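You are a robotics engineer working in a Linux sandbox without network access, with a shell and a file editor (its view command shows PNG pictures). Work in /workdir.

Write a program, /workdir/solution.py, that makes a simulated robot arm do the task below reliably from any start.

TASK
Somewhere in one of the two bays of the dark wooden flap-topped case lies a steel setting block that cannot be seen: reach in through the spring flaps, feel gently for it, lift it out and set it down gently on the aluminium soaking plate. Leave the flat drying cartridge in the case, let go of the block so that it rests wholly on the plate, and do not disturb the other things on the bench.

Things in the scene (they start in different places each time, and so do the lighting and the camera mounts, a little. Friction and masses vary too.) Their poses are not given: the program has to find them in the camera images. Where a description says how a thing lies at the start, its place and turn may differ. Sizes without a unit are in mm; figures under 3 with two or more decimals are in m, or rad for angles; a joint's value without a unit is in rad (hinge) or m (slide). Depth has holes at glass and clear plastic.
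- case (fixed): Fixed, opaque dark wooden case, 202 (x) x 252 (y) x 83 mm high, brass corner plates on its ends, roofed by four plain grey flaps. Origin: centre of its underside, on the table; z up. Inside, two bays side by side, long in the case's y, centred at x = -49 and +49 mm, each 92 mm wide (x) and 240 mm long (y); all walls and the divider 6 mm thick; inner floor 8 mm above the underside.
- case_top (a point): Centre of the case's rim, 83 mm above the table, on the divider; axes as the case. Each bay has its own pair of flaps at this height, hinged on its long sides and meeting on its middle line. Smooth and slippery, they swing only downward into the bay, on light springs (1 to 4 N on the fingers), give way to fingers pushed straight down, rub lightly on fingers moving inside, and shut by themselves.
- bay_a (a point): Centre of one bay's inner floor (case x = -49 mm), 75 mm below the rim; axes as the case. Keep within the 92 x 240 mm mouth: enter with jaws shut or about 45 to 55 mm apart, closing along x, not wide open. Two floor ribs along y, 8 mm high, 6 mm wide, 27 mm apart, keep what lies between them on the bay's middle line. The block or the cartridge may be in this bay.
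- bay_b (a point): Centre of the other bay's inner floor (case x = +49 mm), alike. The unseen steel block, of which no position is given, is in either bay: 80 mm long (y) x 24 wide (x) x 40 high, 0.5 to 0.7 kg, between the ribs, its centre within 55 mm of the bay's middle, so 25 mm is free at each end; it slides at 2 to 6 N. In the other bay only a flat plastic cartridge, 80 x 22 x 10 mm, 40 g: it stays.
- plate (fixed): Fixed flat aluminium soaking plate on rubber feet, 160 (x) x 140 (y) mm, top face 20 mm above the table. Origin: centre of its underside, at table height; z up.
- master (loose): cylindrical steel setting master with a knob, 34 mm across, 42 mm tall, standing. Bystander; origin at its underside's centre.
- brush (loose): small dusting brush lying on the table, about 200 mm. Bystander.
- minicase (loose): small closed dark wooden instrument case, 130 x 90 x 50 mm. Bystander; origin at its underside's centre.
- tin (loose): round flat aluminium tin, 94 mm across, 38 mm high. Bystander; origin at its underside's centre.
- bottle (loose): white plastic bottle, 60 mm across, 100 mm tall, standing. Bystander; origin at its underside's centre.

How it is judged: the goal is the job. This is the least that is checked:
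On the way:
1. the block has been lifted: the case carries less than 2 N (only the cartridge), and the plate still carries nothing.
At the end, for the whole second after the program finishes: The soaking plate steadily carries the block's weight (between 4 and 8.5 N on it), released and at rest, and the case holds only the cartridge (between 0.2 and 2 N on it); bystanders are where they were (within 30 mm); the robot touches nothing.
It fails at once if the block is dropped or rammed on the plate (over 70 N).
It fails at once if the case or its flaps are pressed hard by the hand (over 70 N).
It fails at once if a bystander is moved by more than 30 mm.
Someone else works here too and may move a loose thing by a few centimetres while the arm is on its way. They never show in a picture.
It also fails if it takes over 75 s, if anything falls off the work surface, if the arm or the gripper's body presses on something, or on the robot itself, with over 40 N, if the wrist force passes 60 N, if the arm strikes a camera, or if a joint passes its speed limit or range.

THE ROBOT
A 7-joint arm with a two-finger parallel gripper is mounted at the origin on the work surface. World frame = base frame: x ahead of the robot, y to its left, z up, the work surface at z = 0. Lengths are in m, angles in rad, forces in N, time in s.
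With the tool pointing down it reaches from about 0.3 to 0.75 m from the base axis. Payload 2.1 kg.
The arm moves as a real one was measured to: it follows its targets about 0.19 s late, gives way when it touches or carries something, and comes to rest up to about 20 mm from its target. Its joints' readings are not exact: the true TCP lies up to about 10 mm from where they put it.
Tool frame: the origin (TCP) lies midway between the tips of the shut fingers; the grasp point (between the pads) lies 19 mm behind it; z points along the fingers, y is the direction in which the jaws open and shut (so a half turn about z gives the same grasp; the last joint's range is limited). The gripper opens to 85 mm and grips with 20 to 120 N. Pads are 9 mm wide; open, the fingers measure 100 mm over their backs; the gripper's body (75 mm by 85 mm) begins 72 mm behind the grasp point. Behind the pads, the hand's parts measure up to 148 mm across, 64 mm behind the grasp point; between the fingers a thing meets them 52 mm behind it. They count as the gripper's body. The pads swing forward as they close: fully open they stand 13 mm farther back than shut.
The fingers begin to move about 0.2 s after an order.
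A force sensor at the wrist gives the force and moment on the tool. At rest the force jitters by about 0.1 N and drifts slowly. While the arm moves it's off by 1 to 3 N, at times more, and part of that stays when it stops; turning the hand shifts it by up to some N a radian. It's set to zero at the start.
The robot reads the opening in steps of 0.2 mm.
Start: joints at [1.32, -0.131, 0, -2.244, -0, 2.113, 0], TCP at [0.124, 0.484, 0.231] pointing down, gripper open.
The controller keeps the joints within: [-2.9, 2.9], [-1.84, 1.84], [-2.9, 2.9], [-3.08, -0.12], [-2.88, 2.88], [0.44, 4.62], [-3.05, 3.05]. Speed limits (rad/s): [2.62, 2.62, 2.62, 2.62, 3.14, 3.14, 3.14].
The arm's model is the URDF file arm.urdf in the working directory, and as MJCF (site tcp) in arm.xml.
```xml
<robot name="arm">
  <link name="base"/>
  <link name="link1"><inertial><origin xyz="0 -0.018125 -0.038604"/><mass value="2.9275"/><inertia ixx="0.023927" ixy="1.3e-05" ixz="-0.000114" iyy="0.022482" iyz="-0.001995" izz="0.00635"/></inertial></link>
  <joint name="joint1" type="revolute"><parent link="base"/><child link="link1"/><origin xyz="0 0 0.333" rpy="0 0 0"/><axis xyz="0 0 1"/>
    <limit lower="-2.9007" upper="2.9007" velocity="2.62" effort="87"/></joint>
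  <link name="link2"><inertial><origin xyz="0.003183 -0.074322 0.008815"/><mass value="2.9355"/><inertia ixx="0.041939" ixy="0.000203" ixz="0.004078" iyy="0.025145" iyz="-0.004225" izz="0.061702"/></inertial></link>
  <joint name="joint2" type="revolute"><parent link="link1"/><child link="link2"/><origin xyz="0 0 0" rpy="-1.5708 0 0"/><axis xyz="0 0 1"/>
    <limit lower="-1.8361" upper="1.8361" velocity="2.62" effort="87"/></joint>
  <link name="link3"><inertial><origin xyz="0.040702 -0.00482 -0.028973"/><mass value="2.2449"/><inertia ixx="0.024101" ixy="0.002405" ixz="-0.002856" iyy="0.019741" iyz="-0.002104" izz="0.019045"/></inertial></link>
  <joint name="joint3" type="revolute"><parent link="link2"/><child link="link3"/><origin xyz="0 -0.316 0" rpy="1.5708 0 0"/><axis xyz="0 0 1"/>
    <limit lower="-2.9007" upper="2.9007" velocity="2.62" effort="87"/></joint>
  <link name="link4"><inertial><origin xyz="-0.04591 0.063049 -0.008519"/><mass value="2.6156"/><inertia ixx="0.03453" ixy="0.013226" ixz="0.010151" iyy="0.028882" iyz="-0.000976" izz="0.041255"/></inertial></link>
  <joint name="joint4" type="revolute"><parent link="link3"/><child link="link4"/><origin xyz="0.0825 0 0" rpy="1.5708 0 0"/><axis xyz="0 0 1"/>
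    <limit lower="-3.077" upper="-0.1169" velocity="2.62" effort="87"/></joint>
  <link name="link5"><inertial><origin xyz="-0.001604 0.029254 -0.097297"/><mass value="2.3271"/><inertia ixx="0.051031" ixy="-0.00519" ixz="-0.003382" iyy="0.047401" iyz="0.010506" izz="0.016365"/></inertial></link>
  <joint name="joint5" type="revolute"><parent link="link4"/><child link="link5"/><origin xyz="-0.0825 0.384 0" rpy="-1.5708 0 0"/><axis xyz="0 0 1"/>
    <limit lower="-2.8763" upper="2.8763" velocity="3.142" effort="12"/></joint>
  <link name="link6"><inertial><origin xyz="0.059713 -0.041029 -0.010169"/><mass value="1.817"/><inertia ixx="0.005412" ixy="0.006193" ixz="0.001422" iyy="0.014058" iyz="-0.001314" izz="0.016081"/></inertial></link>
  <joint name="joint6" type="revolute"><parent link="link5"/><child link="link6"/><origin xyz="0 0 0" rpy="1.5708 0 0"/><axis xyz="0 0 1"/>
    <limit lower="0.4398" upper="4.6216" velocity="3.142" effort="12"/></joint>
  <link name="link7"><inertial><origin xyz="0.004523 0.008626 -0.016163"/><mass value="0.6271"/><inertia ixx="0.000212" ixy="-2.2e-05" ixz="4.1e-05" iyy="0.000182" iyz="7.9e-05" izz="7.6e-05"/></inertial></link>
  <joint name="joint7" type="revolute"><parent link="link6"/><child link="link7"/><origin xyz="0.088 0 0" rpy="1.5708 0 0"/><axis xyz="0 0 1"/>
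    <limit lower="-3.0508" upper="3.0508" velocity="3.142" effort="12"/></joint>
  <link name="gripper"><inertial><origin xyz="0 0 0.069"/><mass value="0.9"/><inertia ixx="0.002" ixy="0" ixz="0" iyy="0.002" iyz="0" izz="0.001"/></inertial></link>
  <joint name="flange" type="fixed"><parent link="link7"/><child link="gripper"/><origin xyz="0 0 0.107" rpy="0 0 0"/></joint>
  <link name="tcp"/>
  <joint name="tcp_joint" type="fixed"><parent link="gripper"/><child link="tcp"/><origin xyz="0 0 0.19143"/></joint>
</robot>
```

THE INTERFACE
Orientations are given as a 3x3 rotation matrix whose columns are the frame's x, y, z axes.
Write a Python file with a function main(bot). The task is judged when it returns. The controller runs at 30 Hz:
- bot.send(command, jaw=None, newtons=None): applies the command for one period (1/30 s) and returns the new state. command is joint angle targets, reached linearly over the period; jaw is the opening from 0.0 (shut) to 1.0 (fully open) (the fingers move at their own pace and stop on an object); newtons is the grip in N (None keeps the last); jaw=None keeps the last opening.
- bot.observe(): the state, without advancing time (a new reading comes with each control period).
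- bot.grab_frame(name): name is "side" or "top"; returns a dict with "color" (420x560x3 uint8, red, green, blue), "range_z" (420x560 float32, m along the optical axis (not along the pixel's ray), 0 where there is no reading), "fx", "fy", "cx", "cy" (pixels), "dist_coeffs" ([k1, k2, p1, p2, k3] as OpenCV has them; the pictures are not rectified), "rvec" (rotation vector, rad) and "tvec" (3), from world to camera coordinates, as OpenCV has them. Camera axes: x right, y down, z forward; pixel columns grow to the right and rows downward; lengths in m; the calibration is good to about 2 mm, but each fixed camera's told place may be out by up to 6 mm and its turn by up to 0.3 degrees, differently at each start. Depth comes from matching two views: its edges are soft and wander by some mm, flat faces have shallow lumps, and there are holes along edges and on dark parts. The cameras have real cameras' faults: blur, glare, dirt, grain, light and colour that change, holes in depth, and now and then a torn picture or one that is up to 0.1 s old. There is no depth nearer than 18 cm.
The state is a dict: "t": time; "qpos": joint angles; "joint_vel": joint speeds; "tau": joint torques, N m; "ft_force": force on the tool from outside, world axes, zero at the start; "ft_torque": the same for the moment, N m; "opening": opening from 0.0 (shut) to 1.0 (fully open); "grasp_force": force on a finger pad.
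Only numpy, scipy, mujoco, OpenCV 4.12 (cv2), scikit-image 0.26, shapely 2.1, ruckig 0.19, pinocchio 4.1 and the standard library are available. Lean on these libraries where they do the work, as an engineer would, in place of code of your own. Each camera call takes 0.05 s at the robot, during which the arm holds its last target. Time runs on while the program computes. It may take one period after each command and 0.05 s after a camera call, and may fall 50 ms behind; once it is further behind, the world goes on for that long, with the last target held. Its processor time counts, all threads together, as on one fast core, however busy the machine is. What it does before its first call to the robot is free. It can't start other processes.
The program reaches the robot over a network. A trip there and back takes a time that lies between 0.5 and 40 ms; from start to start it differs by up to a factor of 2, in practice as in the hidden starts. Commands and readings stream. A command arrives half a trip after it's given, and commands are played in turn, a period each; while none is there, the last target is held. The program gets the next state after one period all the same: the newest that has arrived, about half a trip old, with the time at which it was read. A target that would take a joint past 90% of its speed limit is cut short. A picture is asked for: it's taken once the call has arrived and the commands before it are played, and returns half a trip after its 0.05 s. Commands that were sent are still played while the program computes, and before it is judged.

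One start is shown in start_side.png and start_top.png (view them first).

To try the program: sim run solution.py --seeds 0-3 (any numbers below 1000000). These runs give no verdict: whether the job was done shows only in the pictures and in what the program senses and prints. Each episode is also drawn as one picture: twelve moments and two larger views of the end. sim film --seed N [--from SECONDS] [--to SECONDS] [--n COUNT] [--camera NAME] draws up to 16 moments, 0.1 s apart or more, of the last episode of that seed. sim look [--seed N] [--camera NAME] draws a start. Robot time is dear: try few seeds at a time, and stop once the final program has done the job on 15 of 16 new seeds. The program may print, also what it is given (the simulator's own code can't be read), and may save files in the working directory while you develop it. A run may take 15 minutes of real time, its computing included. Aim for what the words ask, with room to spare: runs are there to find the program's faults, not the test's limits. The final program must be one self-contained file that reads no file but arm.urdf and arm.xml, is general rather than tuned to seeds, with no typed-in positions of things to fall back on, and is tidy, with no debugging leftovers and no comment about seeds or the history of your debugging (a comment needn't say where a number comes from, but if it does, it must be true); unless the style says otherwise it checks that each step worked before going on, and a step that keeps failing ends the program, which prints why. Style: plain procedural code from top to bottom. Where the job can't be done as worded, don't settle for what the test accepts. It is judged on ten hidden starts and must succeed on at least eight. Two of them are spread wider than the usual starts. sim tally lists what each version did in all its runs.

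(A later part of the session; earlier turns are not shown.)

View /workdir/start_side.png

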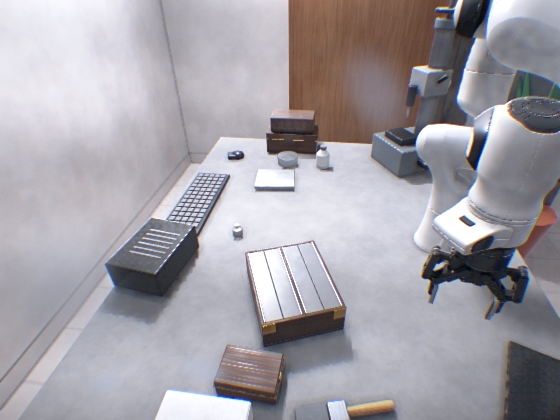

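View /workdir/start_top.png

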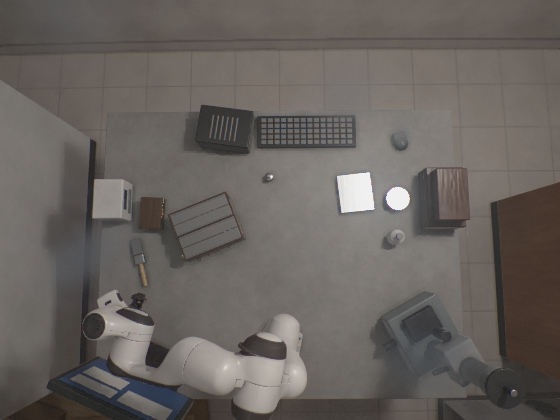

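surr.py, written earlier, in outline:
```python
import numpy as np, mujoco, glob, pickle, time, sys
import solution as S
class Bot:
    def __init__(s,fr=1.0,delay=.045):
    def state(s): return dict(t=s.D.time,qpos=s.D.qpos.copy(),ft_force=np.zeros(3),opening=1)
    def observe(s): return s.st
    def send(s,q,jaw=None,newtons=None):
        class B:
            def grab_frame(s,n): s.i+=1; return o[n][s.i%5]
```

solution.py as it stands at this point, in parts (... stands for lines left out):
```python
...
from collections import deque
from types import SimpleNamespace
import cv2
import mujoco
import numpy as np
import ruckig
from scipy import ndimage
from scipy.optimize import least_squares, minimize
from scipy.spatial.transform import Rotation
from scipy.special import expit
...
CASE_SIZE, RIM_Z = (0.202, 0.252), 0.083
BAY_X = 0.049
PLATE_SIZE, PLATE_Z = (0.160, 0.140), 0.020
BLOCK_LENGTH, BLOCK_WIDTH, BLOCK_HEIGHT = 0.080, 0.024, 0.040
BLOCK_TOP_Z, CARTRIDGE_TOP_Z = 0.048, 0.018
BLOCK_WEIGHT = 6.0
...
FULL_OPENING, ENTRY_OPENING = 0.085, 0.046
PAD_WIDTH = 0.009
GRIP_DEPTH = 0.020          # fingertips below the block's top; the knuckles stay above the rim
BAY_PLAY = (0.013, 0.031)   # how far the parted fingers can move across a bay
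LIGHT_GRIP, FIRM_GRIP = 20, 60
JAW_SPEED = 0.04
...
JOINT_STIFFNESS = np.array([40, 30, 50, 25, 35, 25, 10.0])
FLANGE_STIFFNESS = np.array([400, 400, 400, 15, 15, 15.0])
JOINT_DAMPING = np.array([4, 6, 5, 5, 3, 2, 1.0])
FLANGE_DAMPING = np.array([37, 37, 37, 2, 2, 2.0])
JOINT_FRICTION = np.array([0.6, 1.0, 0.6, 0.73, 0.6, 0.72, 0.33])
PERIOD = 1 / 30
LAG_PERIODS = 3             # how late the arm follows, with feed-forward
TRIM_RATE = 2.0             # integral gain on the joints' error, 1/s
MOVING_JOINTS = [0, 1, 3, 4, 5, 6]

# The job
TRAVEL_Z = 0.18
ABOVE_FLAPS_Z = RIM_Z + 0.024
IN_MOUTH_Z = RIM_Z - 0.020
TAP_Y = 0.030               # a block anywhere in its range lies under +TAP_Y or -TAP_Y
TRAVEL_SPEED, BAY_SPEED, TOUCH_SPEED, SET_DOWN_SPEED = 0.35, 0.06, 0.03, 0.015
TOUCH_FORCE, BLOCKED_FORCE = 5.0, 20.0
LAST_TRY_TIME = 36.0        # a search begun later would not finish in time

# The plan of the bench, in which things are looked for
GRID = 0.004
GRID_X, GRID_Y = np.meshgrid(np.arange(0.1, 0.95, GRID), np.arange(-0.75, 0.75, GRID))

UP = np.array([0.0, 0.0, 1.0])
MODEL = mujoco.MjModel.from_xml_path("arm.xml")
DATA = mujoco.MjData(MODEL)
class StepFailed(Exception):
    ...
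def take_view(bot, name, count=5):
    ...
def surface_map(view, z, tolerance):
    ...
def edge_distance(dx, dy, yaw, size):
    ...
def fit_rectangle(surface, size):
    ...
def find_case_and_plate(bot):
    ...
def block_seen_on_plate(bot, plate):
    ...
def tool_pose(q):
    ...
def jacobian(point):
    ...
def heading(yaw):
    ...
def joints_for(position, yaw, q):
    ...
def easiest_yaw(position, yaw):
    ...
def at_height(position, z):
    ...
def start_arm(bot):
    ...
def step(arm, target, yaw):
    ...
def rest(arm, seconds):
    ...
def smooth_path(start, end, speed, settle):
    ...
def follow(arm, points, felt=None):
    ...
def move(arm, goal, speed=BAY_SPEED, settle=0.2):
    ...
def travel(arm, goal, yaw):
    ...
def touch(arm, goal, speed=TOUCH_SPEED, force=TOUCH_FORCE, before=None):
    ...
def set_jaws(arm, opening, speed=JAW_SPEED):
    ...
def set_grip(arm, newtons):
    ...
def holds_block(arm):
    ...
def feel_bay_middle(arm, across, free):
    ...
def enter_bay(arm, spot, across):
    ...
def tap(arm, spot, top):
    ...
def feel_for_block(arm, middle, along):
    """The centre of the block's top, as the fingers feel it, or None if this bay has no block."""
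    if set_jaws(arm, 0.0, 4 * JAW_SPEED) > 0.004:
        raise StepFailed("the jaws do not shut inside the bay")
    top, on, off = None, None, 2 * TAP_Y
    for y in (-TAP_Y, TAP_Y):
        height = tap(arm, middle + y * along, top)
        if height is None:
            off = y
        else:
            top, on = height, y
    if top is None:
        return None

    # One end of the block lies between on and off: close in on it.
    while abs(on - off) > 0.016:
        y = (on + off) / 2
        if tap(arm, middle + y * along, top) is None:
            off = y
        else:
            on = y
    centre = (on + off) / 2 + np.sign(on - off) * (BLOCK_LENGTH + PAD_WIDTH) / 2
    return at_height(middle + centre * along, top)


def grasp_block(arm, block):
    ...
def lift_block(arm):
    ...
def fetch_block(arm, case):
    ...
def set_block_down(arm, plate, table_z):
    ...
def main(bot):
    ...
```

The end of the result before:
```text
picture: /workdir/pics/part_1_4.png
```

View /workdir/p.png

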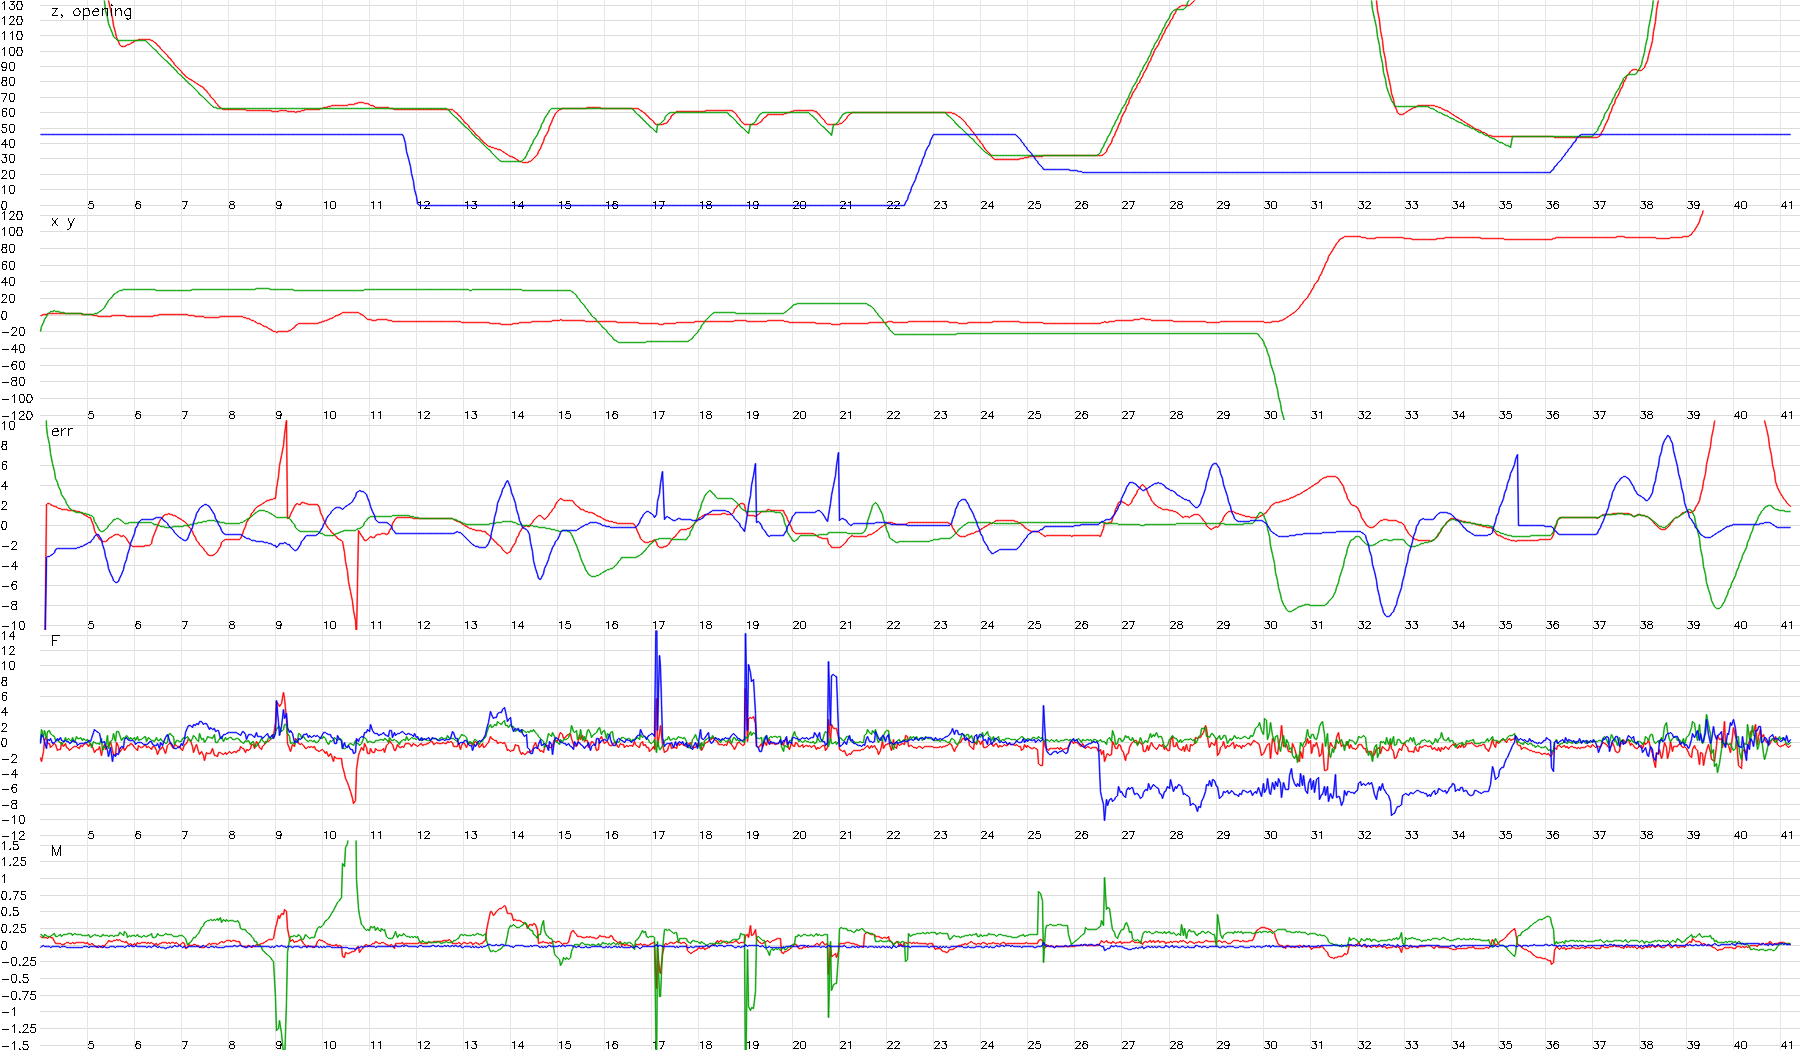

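```bash
cd /workdir; python3 - <<'E'
s=open('solution.py').read()
a=s.index("def tap("); b=s.index("    centre = (on + off) / 2")
s=s[:a]+'''def tap(arm, spot, clear_z, least_z):
    """Pass to spot at clear_z and feel downward; returns the height of a touch above least_z, or None."""
    move(arm, at_height(arm.target, clear_z), settle=0.1)
    move(arm, at_height(spot, clear_z))
    stop = touch(arm, at_height(spot, least_z - 0.005), TAP_SPEED)
    return stop[2] if stop is not None and stop[2] > least_z else None


def feel_for_block(arm, middle, along):
    """The centre of the block's top, as the fingers feel it, or None if this bay has no block."""
    if set_jaws(arm, 0.0, 4 * JAW_SPEED) > 0.004:
        raise StepFailed("the jaws do not shut inside the bay")
    heights = {y: tap(arm, middle + y * along, IN_MOUTH_Z, (BLOCK_TOP_Z + CARTRIDGE_TOP_Z) / 2)
               for y in (-TAP_Y, TAP_Y)}
    heights = {y: z for y, z in heights.items() if z is not None}
    if not heights:
        return None

    # A touch well below the top is the fingers' side grazing the block's end.
    top = max(heights.values())
    least_z = top - 0.005
    hits = [y for y, z in heights.items() if z > least_z]

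    # One end of the block lies between on and off: close in on it.
    on, off = (TAP_Y, 2 * TAP_Y) if len(hits) == 2 else (hits[0], -hits[0])
    while abs(on - off) > 0.016:
        y = (on + off) / 2
        if tap(arm, middle + y * along, top + 0.008, least_z) is None:
            off = y
        else:
            on = y
'''+s[b:]
s=s.replace("TRAVEL_SPEED, BAY_SPEED, TOUCH_SPEED, SET_DOWN_SPEED = 0.35, 0.06, 0.03, 0.015","TRAVEL_SPEED, BAY_SPEED = 0.35, 0.06\nTOUCH_SPEED, TAP_SPEED, SET_DOWN_SPEED = 0.03, 0.02, 0.015").replace("LAST_TRY_TIME = 36.0","LAST_TRY_TIME = 35.0")
open('solution.py','w').write(s)
E
cat solution.py; sim run solution.py --seeds 100-103
```

View /workdir/pics/part_1_4.png

```text
"""Feel for the steel block in the flap-topped case and set it on the soaking plate.

The cameras give the case and the plate. Everything inside the case is done by touch:
the bay's walls give its middle line, and light taps from above give the block's
bay, its height and one of its ends. Units are m, rad, N and s.
"""
from collections import deque
from types import SimpleNamespace

import cv2
import mujoco
import numpy as np
import ruckig
from scipy import ndimage
from scipy.optimize import least_squares, minimize
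from scipy.spatial.transform import Rotation
from scipy.special import expit

# The things
CASE_SIZE, RIM_Z = (0.202, 0.252), 0.083
BAY_X = 0.049
PLATE_SIZE, PLATE_Z = (0.160, 0.140), 0.020
BLOCK_LENGTH, BLOCK_WIDTH, BLOCK_HEIGHT = 0.080, 0.024, 0.040
BLOCK_TOP_Z, CARTRIDGE_TOP_Z = 0.048, 0.018
BLOCK_WEIGHT = 6.0

# The hand
FULL_OPENING, ENTRY_OPENING = 0.085, 0.046
PAD_WIDTH = 0.009
GRIP_DEPTH = 0.020          # fingertips below the block's top; the knuckles stay above the rim
BAY_PLAY = (0.013, 0.031)   # how far the parted fingers can move across a bay
LIGHT_GRIP, FIRM_GRIP = 20, 60
JAW_SPEED = 0.04

# The arm: rough stiffness, damping and joint friction, for feed-forward
JOINT_STIFFNESS = np.array([40, 30, 50, 25, 35, 25, 10.0])
FLANGE_STIFFNESS = np.array([400, 400, 400, 15, 15, 15.0])
JOINT_DAMPING = np.array([4, 6, 5, 5, 3, 2, 1.0])
FLANGE_DAMPING = np.array([37, 37, 37, 2, 2, 2.0])
JOINT_FRICTION = np.array([0.6, 1.0, 0.6, 0.73, 0.6, 0.72, 0.33])
PERIOD = 1 / 30
LAG_PERIODS = 3             # how late the arm follows, with feed-forward
TRIM_RATE = 2.0             # integral gain on the joints' error, 1/s
MOVING_JOINTS = [0, 1, 3, 4, 5, 6]

# The job
TRAVEL_Z = 0.18
ABOVE_FLAPS_Z = RIM_Z + 0.024
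IN_MOUTH_Z = RIM_Z - 0.020
TAP_Y = 0.030               # a block anywhere in its range lies under +TAP_Y or -TAP_Y
TRAVEL_SPEED, BAY_SPEED = 0.35, 0.06
TOUCH_SPEED, TAP_SPEED, SET_DOWN_SPEED = 0.03, 0.02, 0.015
TOUCH_FORCE, BLOCKED_FORCE = 5.0, 20.0
LAST_TRY_TIME = 35.0        # a search begun later would not finish in time

# The plan of the bench, in which things are looked for
GRID = 0.004
GRID_X, GRID_Y = np.meshgrid(np.arange(0.1, 0.95, GRID), np.arange(-0.75, 0.75, GRID))

UP = np.array([0.0, 0.0, 1.0])
MODEL = mujoco.MjModel.from_xml_path("arm.xml")
DATA = mujoco.MjData(MODEL)


class StepFailed(Exception):
    """A step did not work, and the job cannot go on."""


# ---------------------------------------------------------------- seeing

def take_view(bot, name, count=5):
    """Height above the table for each pixel, and the camera, levelled on the table."""
    frames = [bot.grab_frame(name) for _ in range(count)]
    frame = frames[0]
    matrix = np.array([[frame["fx"], 0, frame["cx"]], [0, frame["fy"], frame["cy"]], [0, 0, 1]])
    depths = np.sort([f["range_z"] for f in frames], axis=0)
    holes = (depths == 0).sum(axis=0)
    depth = np.take_along_axis(depths, (count - 1 + holes[None]) // 2, axis=0)[0]
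    depth = np.where(depth > 0, depth, np.nan)

    pixels = np.indices(depth.shape, dtype=np.float32)[::-1].reshape(2, -1).T
    rays = cv2.undistortPoints(pixels[:, None].copy(), matrix, frame["dist_coeffs"])[:, 0]
    to_world = Rotation.from_rotvec(frame["rvec"]).inv()
    centre = -to_world.apply(frame["tvec"])
    seen = np.c_[rays, np.ones(len(rays))] * depth.reshape(-1, 1)

    x, y, z = (to_world.apply(seen[::17]) + centre).T
    table = (abs(z) < 0.03) & (x > 0.15) & (x < 0.8) & (abs(y) < 0.6)
    if table.sum() < 200:
        return None
    terms = np.c_[x - centre[0], y - centre[1], np.ones(len(x))][table]
    slope_x, slope_y, level = least_squares(
        lambda c: terms @ c - z[table], [0, 0, np.median(z[table])], loss="cauchy", f_scale=0.003).x
    to_world = Rotation.from_rotvec([-slope_y, slope_x, 0]) * to_world
    centre[2] -= level

    height = (to_world.apply(seen)[:, 2] + centre[2]).reshape(depth.shape).astype(np.float32)
    return SimpleNamespace(height=height, matrix=matrix, distortion=frame["dist_coeffs"],
                           rvec=to_world.inv().as_rotvec(), tvec=-to_world.inv().apply(centre))


def surface_map(view, z, tolerance):
    """Plan of the bench: +1 where a surface is seen at height z, -1 where not, 0 if unknown."""
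    points = np.stack([GRID_X, GRID_Y, np.full_like(GRID_X, z)], axis=-1).reshape(-1, 3)
    pixels = cv2.projectPoints(points, view.rvec, view.tvec, view.matrix, view.distortion)[0]
    pixels = pixels.reshape(*GRID_X.shape, 2).astype(np.float32)
    height = cv2.remap(view.height, pixels, None, cv2.INTER_LINEAR, borderValue=np.nan)
    return np.nan_to_num(np.tanh((tolerance - abs(height - z)) / 0.003)).astype(np.float32)


def edge_distance(dx, dy, yaw, size):
    """Distance outside a rectangle's outline, negative inside it."""
    c, s = np.cos(yaw), np.sin(yaw)
    return np.maximum(abs(c * dx + s * dy) - size[0] / 2, abs(c * dy - s * dx) - size[1] / 2)


def fit_rectangle(surface, size):
    """Centre and yaw of the free-standing rectangle of this size in the plan, or None."""
    border = 0.02
    reach = int((np.hypot(*size) / 2 + 2 * border) / GRID)
    dx, dy = np.meshgrid(*2 * [np.arange(-reach, reach + 1) * GRID])
    best_score, guess = -np.inf, None
    for yaw in np.arange(-np.pi / 2, np.pi / 2, np.pi / 24):
        distance = edge_distance(dx, dy, yaw, size)
        inside, around = distance < 0, (distance >= 0) & (distance < border)
        kernel = (inside / inside.sum() - around / around.sum()) / 2
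        scores = cv2.filter2D(surface, -1, kernel.astype(np.float32), borderType=cv2.BORDER_CONSTANT)
        cell = scores.argmax()
        if scores.flat[cell] > best_score:
            best_score, guess = scores.flat[cell], np.array([GRID_X.flat[cell], GRID_Y.flat[cell], yaw])
    if best_score < 0.75:
        return None

    near = abs(edge_distance(GRID_X - guess[0], GRID_Y - guess[1], guess[2], size)) < 2 * border
    x, y, values = GRID_X[near], GRID_Y[near], surface[near]
    pose = minimize(lambda p: -values @ expit(-edge_distance(x - p[0], y - p[1], p[2], size) / GRID),
                    guess, method="Nelder-Mead",
                    options={"initial_simplex": np.vstack([guess, guess + np.diag([GRID, GRID, 0.05])]),
                             "xatol": 2e-4, "fatol": 0.01}).x
    return SimpleNamespace(centre=np.array([pose[0], pose[1], 0.0]), yaw=pose[2])


def find_case_and_plate(bot):
    case = plate = None
    for name in ("top", "top", "side"):
        view = take_view(bot, name)
        if view:
            case = case or fit_rectangle(surface_map(view, RIM_Z, 0.015), CASE_SIZE)
            plate = plate or fit_rectangle(surface_map(view, PLATE_Z, 0.010), PLATE_SIZE)
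        if case and plate:
            return case, plate
    raise StepFailed("the cameras do not show the " + ("plate" if case else "case"))


def block_seen_on_plate(bot, plate):
    """Whether something of the block's height and size stands wholly within the plate's outline."""
    outside = edge_distance(GRID_X - plate.centre[0], GRID_Y - plate.centre[1], plate.yaw, PLATE_SIZE)
    for name in ("top", "side"):
        view = take_view(bot, name)
        if view:
            blobs, count = ndimage.label(surface_map(view, PLATE_Z + BLOCK_HEIGHT, BLOCK_HEIGHT / 2) > 0)
            for label in range(1, count + 1):
                cells = outside[blobs == label]
                if cells.max() < 0 and cells.size * GRID ** 2 > BLOCK_LENGTH * BLOCK_WIDTH / 3:
                    return True
    return False


# ---------------------------------------------------------------- moving

def tool_pose(q):
    DATA.qpos[:] = q
    mujoco.mj_kinematics(MODEL, DATA)
    mujoco.mj_comPos(MODEL, DATA)
    return DATA.site_xpos[0].copy(), DATA.site_xmat[0].reshape(3, 3).copy()


def jacobian(point):
    """Jacobian of a point of the hand, at the joints last given to tool_pose."""
    rows = np.zeros((6, 7))
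    mujoco.mj_jac(MODEL, DATA, rows[:3], rows[3:], point, MODEL.body("gripper").id)
    return rows


def heading(yaw):
    return np.array([np.cos(yaw), np.sin(yaw), 0.0])


def joints_for(position, yaw, q):
    """Joints near q that point the tool down at position, its jaws moving along yaw."""
    wanted = np.c_[np.cross(heading(yaw), -UP), heading(yaw), -UP]
    q = q.copy()
    for _ in range(20):
        at, axes = tool_pose(q)
        error = np.r_[position - at, cv2.Rodrigues(wanted @ axes.T)[0].ravel()]
        if abs(error).max() < 2e-5:
            break
        q[MOVING_JOINTS] += np.linalg.solve(jacobian(at)[:, MOVING_JOINTS], error)
    if abs(error).max() > 1e-3 or (q < MODEL.jnt_range[:, 0]).any() or (q > MODEL.jnt_range[:, 1]).any():
        raise StepFailed(f"{position.round(3)} is out of the arm's reach")
    return q


def easiest_yaw(position, yaw):
    """Of the two equal grasps, the one nearer the middle of the last joint's range."""
    middle = np.arctan2(position[1], position[0]) - np.pi / 2
    return middle + (yaw - middle + np.pi / 2) % np.pi - np.pi / 2


def at_height(position, z):
    return np.array([position[0], position[1], z])


def start_arm(bot):
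    """The record of the arm that every move reads and updates."""
    state = bot.observe()
    q = np.array(state["qpos"])
    position, axes = tool_pose(q)
    return SimpleNamespace(
        bot=bot, state=state, position=position, force=np.zeros(3), forces=deque(maxlen=3),
        target=position, yaw=np.arctan2(axes[1, 1], axes[0, 1]),
        q=q, speed=np.zeros(7), past=deque([q] * LAG_PERIODS, LAG_PERIODS), trim=np.zeros(7),
        opening=FULL_OPENING, grip=LIGHT_GRIP, load=0.0)


def step(arm, target, yaw):
    """One period toward the target, making up for the arm's lag, friction and sag."""
    q = joints_for(target, yaw, arm.q)
    speed = (q - arm.q) / PERIOD
    error = arm.past[0] - arm.state["qpos"]
    flange = jacobian(DATA.body("gripper").xpos)
    stiffness = np.diag(JOINT_STIFFNESS) + flange.T * FLANGE_STIFFNESS @ flange
    damping = np.diag(JOINT_DAMPING) + flange.T * FLANGE_DAMPING @ flange
    inertial = np.zeros(7)
    mujoco.mj_forward(MODEL, DATA)
    mujoco.mj_mulM(MODEL, DATA, inertial, (speed - arm.speed) / PERIOD)
    friction = JOINT_FRICTION * np.tanh((speed + 2 * error) / 0.012)
    torque = 0.7 * inertial + damping @ speed + 0.9 * friction + arm.load * flange[2]
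    # The trim fades out at speed, where the error is mostly lag.
    arm.trim += TRIM_RATE * PERIOD * error.clip(-0.02, 0.02) / (1 + (speed @ speed) / 0.3 ** 2)
    command = q + arm.trim + np.linalg.solve(stiffness, torque)

    arm.state = arm.bot.send(command, jaw=arm.opening / FULL_OPENING, newtons=arm.grip)
    arm.q, arm.speed, arm.target, arm.yaw = q, speed, target, yaw
    arm.past.append(q)
    arm.position = tool_pose(arm.state["qpos"])[0]
    arm.forces.append(arm.state["ft_force"])
    arm.force = np.mean(arm.forces, axis=0)


def rest(arm, seconds):
    """Hold still; returns the mean force over the second half of the time."""
    forces = []
    for _ in range(round(seconds / PERIOD)):
        step(arm, arm.target, arm.yaw)
        forces.append(arm.state["ft_force"])
    return np.mean(forces[len(forces) // 2:], axis=0)


def smooth_path(start, end, speed, settle):
    """Points, a period apart, from start to end (three lengths and a yaw), then a pause there."""
    request, path = ruckig.InputParameter(4), ruckig.Trajectory(4)
    request.current_position, request.target_position = list(start), list(end)
    request.max_velocity = [speed] * 3 + [1.2]
    request.max_acceleration = [0.6] * 3 + [2.5]
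    request.max_jerk = [6.0] * 3 + [20.0]
    request.synchronization = ruckig.Synchronization.Phase
    ruckig.Ruckig(4).calculate(request, path)
    times = np.arange(0, path.duration + settle + PERIOD, PERIOD) + PERIOD
    return np.array([path.at_time(min(t, path.duration))[0] for t in times])


def follow(arm, points, felt=None):
    """Follow (x, y, z, yaw) points. If felt(force) comes true, stop pressing and return True."""
    way = points[-1, :3] - arm.target
    way /= np.linalg.norm(way) + 1e-9
    trims = deque(maxlen=12)
    for point in points:
        trims.append(arm.trim.copy())
        step(arm, point[:3], point[3])
        touched = felt is not None and felt(arm.force)
        if touched or np.linalg.norm(arm.force) > BLOCKED_FORCE:
            arm.target = arm.target + way * (way @ (arm.position - arm.target))
            arm.q = joints_for(arm.target, arm.yaw, arm.q)
            arm.past.extend([arm.q] * LAG_PERIODS)
            arm.speed, arm.trim = np.zeros(7), trims[0]
            if not touched:
                rest(arm, 0.3)
                raise StepFailed(f"the hand was blocked at {arm.position.round(3)}")
            return True
    return False


def move(arm, goal, speed=BAY_SPEED, settle=0.2):
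    """Move straight to goal, where nothing should be in the way."""
    follow(arm, smooth_path(np.r_[arm.target, arm.yaw], np.r_[goal, arm.yaw], speed, settle))


def travel(arm, goal, yaw):
    """Swing round the base to goal, turning the hand to yaw."""
    radius = 0.5
    ends = [[radius * np.arctan2(p[1], p[0]), np.hypot(p[0], p[1]), p[2], turn]
            for p, turn in ((arm.target, arm.yaw), (goal, yaw))]
    arc, reach, z, turn = smooth_path(*ends, TRAVEL_SPEED, 0).T
    follow(arm, np.c_[reach * np.cos(arc / radius), reach * np.sin(arc / radius), z, turn])


def touch(arm, goal, speed=TOUCH_SPEED, force=TOUCH_FORCE, before=None):
    """Move toward goal until something pushes back; returns where that was, or None.

    The push is counted from the reading before, which by default is the present one.
    """
    way = (goal - arm.target) / np.linalg.norm(goal - arm.target)
    before = arm.force if before is None else before
    points = smooth_path(np.r_[arm.target, arm.yaw], np.r_[goal, arm.yaw], speed, 0.25)
    return arm.position if follow(arm, points, lambda now: way @ (before - now) > force) else None


def set_jaws(arm, opening, speed=JAW_SPEED):
    """Ease the jaws to an opening; returns the opening at which they stop."""
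    count = int(abs(opening - arm.opening) / (speed * PERIOD)) + 1
    for order in np.linspace(arm.opening, opening, count + 1)[1:]:
        arm.opening = order
        step(arm, arm.target, arm.yaw)
    rest(arm, 0.4)
    return arm.state["opening"] * FULL_OPENING


def set_grip(arm, newtons):
    """Ease the grip to a force."""
    for order in np.linspace(arm.grip, newtons, 12):
        arm.grip = order
        step(arm, arm.target, arm.yaw)


def holds_block(arm):
    """Whether the jaws stand at the block's width, less what the fingers flex under the grip."""
    return -0.006 < arm.state["opening"] * FULL_OPENING - BLOCK_WIDTH < 0.003


# ---------------------------------------------------------------- the steps of the job

def feel_bay_middle(arm, across, free):
    """Touch the bay's two long sides; returns the point midway, or None if this is no bay's width.

    free is the force on the hand when it touches nothing.
    """
    start, walls = arm.target, []
    for side in (1, -1):
        wall = touch(arm, start + side * 0.032 * across, before=free)
        if wall is None:
            return None
        walls.append(across @ (wall - start))
        move(arm, arm.target - side * 0.008 * across)
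    if not BAY_PLAY[0] < walls[0] - walls[1] < BAY_PLAY[1]:
        return None
    return start + np.mean(walls) * across


def enter_bay(arm, spot, across):
    """Dip the parted fingers through the flaps near spot and centre them; returns where they stand."""
    arm.opening = ENTRY_OPENING
    # The shifts are enough to clear the rim, but too small to carry a finger over the divider.
    for shift in (0.0, 0.007, -0.007):
        start = spot + shift * across
        move(arm, at_height(start, ABOVE_FLAPS_Z), TRAVEL_SPEED, settle=0)
        free = rest(arm, 0.4)
        if touch(arm, at_height(start, IN_MOUTH_Z), force=1.5 * TOUCH_FORCE) is None:
            middle = feel_bay_middle(arm, across, free)
            if middle is not None:
                move(arm, middle, settle=0)
                return middle
        move(arm, at_height(arm.target, ABOVE_FLAPS_Z), settle=0)
    raise StepFailed("the fingers do not find their way into the bay")


def tap(arm, spot, clear_z, least_z):
    """Pass to spot at clear_z and feel downward; returns the height of a touch above least_z, or None."""
    move(arm, at_height(arm.target, clear_z), settle=0.1)
    move(arm, at_height(spot, clear_z))
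    stop = touch(arm, at_height(spot, least_z - 0.005), TAP_SPEED)
    return stop[2] if stop is not None and stop[2] > least_z else None


def feel_for_block(arm, middle, along):
    """The centre of the block's top, as the fingers feel it, or None if this bay has no block."""
    if set_jaws(arm, 0.0, 4 * JAW_SPEED) > 0.004:
        raise StepFailed("the jaws do not shut inside the bay")
    heights = {y: tap(arm, middle + y * along, IN_MOUTH_Z, (BLOCK_TOP_Z + CARTRIDGE_TOP_Z) / 2)
               for y in (-TAP_Y, TAP_Y)}
    heights = {y: z for y, z in heights.items() if z is not None}
    if not heights:
        return None

    # A touch well below the top is the fingers' side grazing the block's end.
    top = max(heights.values())
    least_z = top - 0.005
    hits = [y for y, z in heights.items() if z > least_z]

    # One end of the block lies between on and off: close in on it.
    on, off = (TAP_Y, 2 * TAP_Y) if len(hits) == 2 else (hits[0], -hits[0])
    while abs(on - off) > 0.016:
        y = (on + off) / 2
        if tap(arm, middle + y * along, top + 0.008, least_z) is None:
            off = y
        else:
            on = y
    centre = (on + off) / 2 + np.sign(on - off) * (BLOCK_LENGTH + PAD_WIDTH) / 2
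    return at_height(middle + centre * along, top)


def grasp_block(arm, block):
    """Straddle the block and grip it; returns whether it is between the pads."""
    move(arm, at_height(arm.target, block[2] + 0.008), settle=0.1)
    move(arm, block + 0.008 * UP, settle=0)
    set_jaws(arm, ENTRY_OPENING, 2 * JAW_SPEED)
    stop = touch(arm, block - GRIP_DEPTH * UP, force=1.5 * TOUCH_FORCE)
    if stop is not None and stop[2] > block[2] - 0.7 * GRIP_DEPTH:
        return False
    set_jaws(arm, BLOCK_WIDTH / 2)
    set_grip(arm, FIRM_GRIP)
    rest(arm, 0.2)
    return holds_block(arm)


def lift_block(arm):
    """Draw the block out through the flaps; returns the force on the hand once it is clear."""
    arm.load = BLOCK_WEIGHT
    move(arm, at_height(arm.target, ABOVE_FLAPS_Z + BLOCK_HEIGHT - GRIP_DEPTH), settle=0)
    move(arm, at_height(arm.target, TRAVEL_Z), TRAVEL_SPEED / 2, settle=0)
    return rest(arm, 0.6)


def fetch_block(arm, case):
    """Search the bays in turn and lift the block out.

    Returns the height of the fingertips, as the joints read it, were the held block on the table.
    """
    across, along = heading(case.yaw), heading(case.yaw + np.pi / 2)
    side, centre = -1, case.centre
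    arm.opening = ENTRY_OPENING
    travel(arm, at_height(centre + side * BAY_X * across, TRAVEL_Z), easiest_yaw(centre, case.yaw))
    empty_hand = rest(arm, 0.6)
    trouble = "no block was felt in either bay"
    while arm.state["t"] < LAST_TRY_TIME:
        first_tap = centre + side * BAY_X * across - TAP_Y * along
        middle = enter_bay(arm, first_tap, across) + TAP_Y * along
        centre = middle - side * BAY_X * across
        block = feel_for_block(arm, middle, along)
        if block is None:
            side = -side
        elif grasp_block(arm, block):
            table_z = arm.position[2] - (BLOCK_TOP_Z - BLOCK_HEIGHT)
            weight = (empty_hand - lift_block(arm))[2]
            if holds_block(arm):
                if weight < BLOCK_WEIGHT / 3:
                    raise StepFailed(f"what was lifted weighs only {weight:.1f} N")
                print(f"Lifted the block: {weight:.1f} N.")
                return table_z
            trouble = "the block slips out of the grip"
        else:
            trouble = "the block was felt but could not be gripped"
            arm.grip = LIGHT_GRIP
            set_jaws(arm, ENTRY_OPENING, 2 * JAW_SPEED)
        arm.load, arm.grip = 0.0, LIGHT_GRIP
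        move(arm, at_height(arm.target, ABOVE_FLAPS_Z), settle=0.1)
    raise StepFailed(trouble)


def set_block_down(arm, plate, table_z):
    """Lower the block onto the plate's middle, lengthwise, until the plate carries it, and let go."""
    seated = at_height(plate.centre, table_z + PLATE_Z)
    travel(arm, at_height(seated, TRAVEL_Z), easiest_yaw(seated, plate.yaw + np.pi / 2))
    move(arm, seated + 0.020 * UP, TRAVEL_SPEED / 2, settle=0.5)
    if not holds_block(arm):
        raise StepFailed("the block was lost on the way to the plate")
    stop = touch(arm, seated - 0.025 * UP, SET_DOWN_SPEED, 0.8 * BLOCK_WEIGHT)
    if stop is None or abs(stop[2] - seated[2]) > 0.012:
        raise StepFailed("the block did not meet the plate at the expected height")
    arm.load = 0.0
    set_grip(arm, LIGHT_GRIP)
    if set_jaws(arm, ENTRY_OPENING) < ENTRY_OPENING - 0.005:
        raise StepFailed("the jaws do not open to let go of the block")
    move(arm, arm.target + 2 * GRIP_DEPTH * UP, settle=0)
    move(arm, at_height(arm.target, TRAVEL_Z), TRAVEL_SPEED, settle=0)


def main(bot):
    try:
        case, plate = find_case_and_plate(bot)
        arm = start_arm(bot)
        home, home_yaw = arm.target, arm.yaw
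        table_z = fetch_block(arm, case)
        set_block_down(arm, plate, table_z)
        travel(arm, home, home_yaw)
        rest(arm, 0.3)
        if not block_seen_on_plate(bot, plate):
            raise StepFailed("the cameras do not show the block wholly on the plate")
        print("Done: the block rests on the plate.")
    except StepFailed as reason:
        print(f"Stopped: {reason}.")
seed 100: ran (44.49 s, 0.2 s of it while the program computed)
  peaks (forces smoothed over 0.04 s; joint_speed as a share of its limit): {'wrist_N': 7.76, 'joint_speed': 0.28}
  printed:
    Lifted the block: 5.7 N.
    Done: the block rests on the plate.
seed 101: ran (60.13 s, 0.2 s of it while the program computed)
  peaks (forces smoothed over 0.04 s; joint_speed as a share of its limit): {'wrist_N': 8.75, 'joint_speed': 0.35}
  printed:
    Lifted the block: 5.8 N.
    Done: the block rests on the plate.
seed 102: ran (55.47 s, 0.19 s of it while the program computed)
  peaks (forces smoothed over 0.04 s; joint_speed as a share of its limit): {'wrist_N': 8.11, 'joint_speed': 0.37}
  printed:
    Lifted the block: 6.7 N.
    Done: the block rests on the plate.
seed 103: ran (42.57 s, 0.22 s of it while the program computed)
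  peaks (forces smoothed over 0.04 s; joint_speed as a share of its limit): {'wrist_N': 8.93, 'joint_speed': 0.28}
  printed:
    Lifted the block: 5.4 N.
    Done: the block rests on the plate.
seed 100 drawn, picture: /workdir/pics/film_24_100.png
seed 101 drawn, picture: /workdir/pics/film_24_101.png
seed 102 drawn, picture: /workdir/pics/film_24_102.png
seed 103 drawn, picture: /workdir/pics/film_24_103.png
4 run
```

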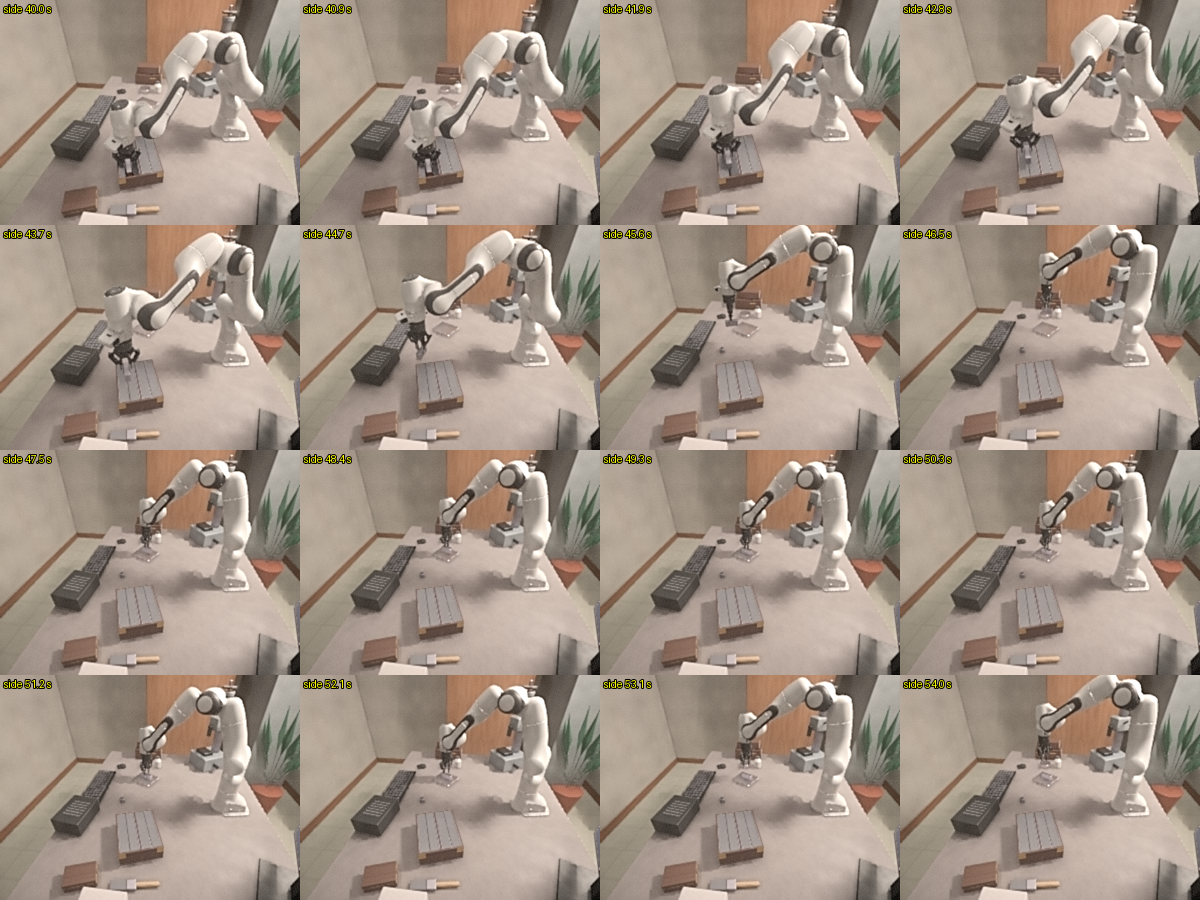

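```bash
cd /workdir; python3 - <<'E'
s=open('solution.py').read()
s=s.replace("side * 0.032 * across","side * 0.040 * across")
s=s.replace("The push is counted from the reading before, which by default is the present one.","The push is counted from the force reading `before`, by default the present one.")
s=s.replace("    free is the force on the hand","    `free` is the force on the hand")
s=s.replace("# The shifts are enough to clear the rim, but too small to carry a finger over the divider.","# If a finger lands on the rim, try a little to each side; more might straddle the divider.")
s=s.replace("# One end of the block lies between on and off: close in on it.","# One end of the block lies between `on` and `off`: close in on it.")
open('solution.py','w').write(s)
E
python3 - <<'E'
from surr import *
for r in (.3,.5,.72,.76):
  for b in (-.9,0,.9):
    for yaw in (-1.2,0,1.2):
        a=S.start_arm(Bot()); p=np.array([r*np.cos(b),r*np.sin(b),S.TRAVEL_Z])
        try:
            S.travel(a,p,S.easiest_yaw(p,yaw)); S.move(a,S.at_height(p,.03),.2,.6); e=np.linalg.norm(a.position-a.target)
            if e>.004: print(r,b,yaw,e)
        except S.StepFailed as e: print(r,b,yaw,e)
print('reach checked')
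E
sim run solution.py --seeds 200-207
```

```text
reach checked
seed 200: ran (39.6 s, 0.21 s of it while the program computed)
  peaks (forces smoothed over 0.04 s; joint_speed as a share of its limit): {'wrist_N': 8.67, 'joint_speed': 0.28}
  printed:
    Lifted the block: 5.8 N.
    Done: the block rests on the plate.
seed 201: ran (40.57 s, 0.12 s of it while the program computed)
  peaks (forces smoothed over 0.04 s; joint_speed as a share of its limit): {'wrist_N': 8.0, 'joint_speed': 0.38}
  printed:
    Lifted the block: 6.4 N.
    Done: the block rests on the plate.
seed 202: ran (58.74 s, 0.14 s of it while the program computed)
  peaks (forces smoothed over 0.04 s; joint_speed as a share of its limit): {'wrist_N': 9.04, 'joint_speed': 0.57}
  printed:
    Lifted the block: 6.4 N.
    Done: the block rests on the plate.
seed 203: ran (43.71 s, 0.21 s of it while the program computed)
  peaks (forces smoothed over 0.04 s; joint_speed as a share of its limit): {'wrist_N': 7.6, 'joint_speed': 0.34}
  printed:
    Lifted the block: 5.5 N.
    Done: the block rests on the plate.
seed 204: ran (39.48 s, 0.19 s of it while the program computed)
  peaks (forces smoothed over 0.04 s; joint_speed as a share of its limit): {'wrist_N': 8.04, 'joint_speed': 0.28}
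  printed:
    Lifted the block: 6.4 N.
    Done: the block rests on the plate.
seed 205: ran (43.94 s, 0.19 s of it while the program computed)
  peaks (forces smoothed over 0.04 s; joint_speed as a share of its limit): {'wrist_N': 7.94, 'joint_speed': 0.28}
  printed:
    Lifted the block: 5.8 N.
    Done: the block rests on the plate.
seed 206: ran (44.58 s, 0.2 s of it while the program computed)
  peaks (forces smoothed over 0.04 s; joint_speed as a share of its limit): {'wrist_N': 8.35, 'joint_speed': 0.31}
  printed:
    Lifted the block: 5.8 N.
    Done: the block rests on the plate.
seed 207: ran (54.73 s, 0.22 s of it while the program computed)
  peaks (forces smoothed over 0.04 s; joint_speed as a share of its limit): {'wrist_N': 8.06, 'joint_speed': 0.37}
  printed:
    Lifted the block: 6.4 N.
    Done: the block rests on the plate.
seed 200 drawn, picture: /workdir/pics/film_32_200.png
seed 201 drawn, picture: /workdir/pics/film_32_201.png
seed 202 drawn, picture: /workdir/pics/film_32_202.png
seed 203 drawn, picture: /workdir/pics/film_32_203.png
seed 204 drawn, picture: /workdir/pics/film_32_204.png
seed 205 drawn, picture: /workdir/pics/film_32_205.png
seed 206 drawn, picture: /workdir/pics/film_32_206.png
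seed 207 drawn, picture: /workdir/pics/film_32_207.png
8 run
```

```bash
cd /workdir; sim run solution.py --seeds 208-215 | grep -v drawn; python3 - <<'E'
import cv2,glob,numpy as np
T=[]
for s in range(200,216):
    im=cv2.imread(glob.glob('pics/film_*_%d.png'%s)[0]); t=im[675:][120:290,80:520].copy(); cv2.putText(t,str(s),(2,14),0,.5,(0,255,255)); T.append(t)
cv2.imwrite('ends.png',cv2.resize(np.vstack([np.hstack(T[i:i+3] if i<15 else [T[15]]+2*[T[0]*0]) for i in range(0,16,3)]),None,fx=1.35,fy=1.35))
E
sim tally
```

View /workdir/ends.png

```text
seed 208: ran (59.89 s, 0.23 s of it while the program computed)
  peaks (forces smoothed over 0.04 s; joint_speed as a share of its limit): {'wrist_N': 7.72, 'joint_speed': 0.35}
  printed:
    Lifted the block: 5.4 N.
    Done: the block rests on the plate.
seed 209: ran (59.05 s, 0.18 s of it while the program computed)
  peaks (forces smoothed over 0.04 s; joint_speed as a share of its limit): {'wrist_N': 8.49, 'joint_speed': 0.47}
  printed:
    Lifted the block: 6.3 N.
    Done: the block rests on the plate.
seed 210: ran (59.63 s, 0.19 s of it while the program computed)
  peaks (forces smoothed over 0.04 s; joint_speed as a share of its limit): {'wrist_N': 8.44, 'joint_speed': 0.33}
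  printed:
    Lifted the block: 6.9 N.
    Done: the block rests on the plate.
seed 211: ran (58.08 s, 0.15 s of it while the program computed)
  peaks (forces smoothed over 0.04 s; joint_speed as a share of its limit): {'wrist_N': 8.23, 'joint_speed': 0.28}
  printed:
    Lifted the block: 6.0 N.
    Done: the block rests on the plate.
seed 212: ran (44.72 s, 0.25 s of it while the program computed)
  peaks (forces smoothed over 0.04 s; joint_speed as a share of its limit): {'wrist_N': 7.93, 'joint_speed': 0.28}
  printed:
    Lifted the block: 6.2 N.
    Done: the block rests on the plate.
seed 213: ran (43.45 s, 0.23 s of it while the program computed)
  peaks (forces smoothed over 0.04 s; joint_speed as a share of its limit): {'wrist_N': 8.31, 'joint_speed': 0.32}
  printed:
    Lifted the block: 5.9 N.
    Done: the block rests on the plate.
seed 214: ran (43.54 s, 0.15 s of it while the program computed)
  peaks (forces smoothed over 0.04 s; joint_speed as a share of its limit): {'wrist_N': 8.89, 'joint_speed': 0.38}
  printed:
    Lifted the block: 6.0 N.
    Done: the block rests on the plate.
seed 215: ran (43.63 s, 0.23 s of it while the program computed)
  peaks (forces smoothed over 0.04 s; joint_speed as a share of its limit): {'wrist_N': 8.18, 'joint_speed': 0.3}
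  printed:
    Lifted the block: 6.0 N.
    Done: the block rests on the plate.
8 run
version 1, capture.py: 8 runs, on seeds 0-7; peak wrist force 0 N, highest fall 0 mm
version 2, exp1.py: 1 runs, on seeds 0; peak wrist force 1 N, highest fall 0 mm
version 3, dev.py: 1 runs, on seeds 0; peak wrist force 10 N, highest fall 0 mm
version 4, dev.py: 3 runs, on seeds 1-3; peak wrist force 12 N, highest fall 0 mm
version 5, dev_shift.py: 1 runs, on seeds 3; peak wrist force 9 N, highest fall 0 mm
version 6, dev_shift.py: 2 runs, on seeds 2-3; peak wrist force 12 N, highest fall 0 mm
version 7, dev.py: 4 runs, on seeds 4-7; peak wrist force 12 N, highest fall 0 mm
version 8, solution.py: 4 runs, on seeds 100-103; peak wrist force 9 N, highest fall 0 mm
version 9, solution.py as it stands: 16 runs, on seeds 200-215; peak wrist force 9 N, highest fall 0 mm
```

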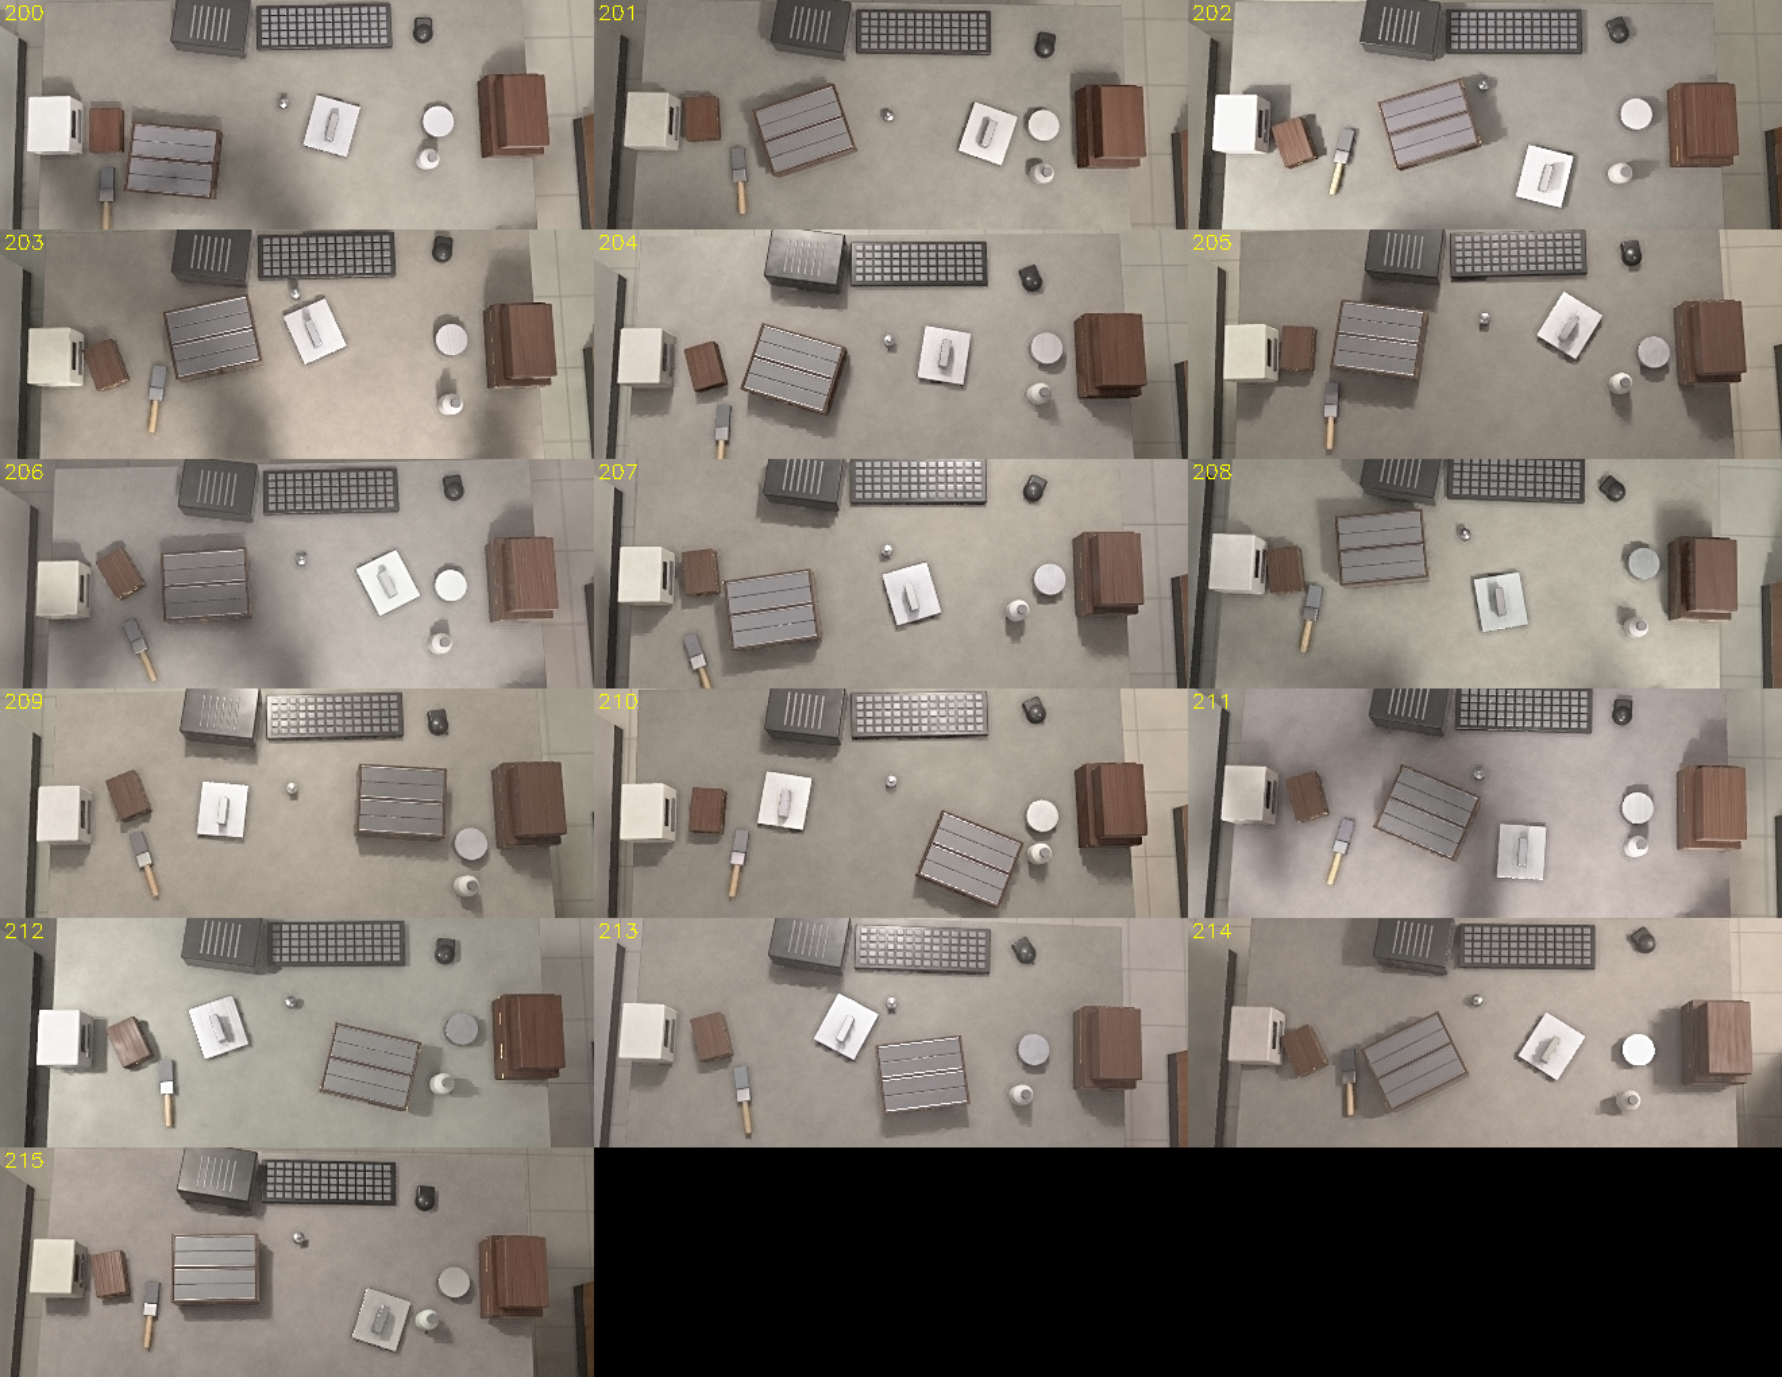

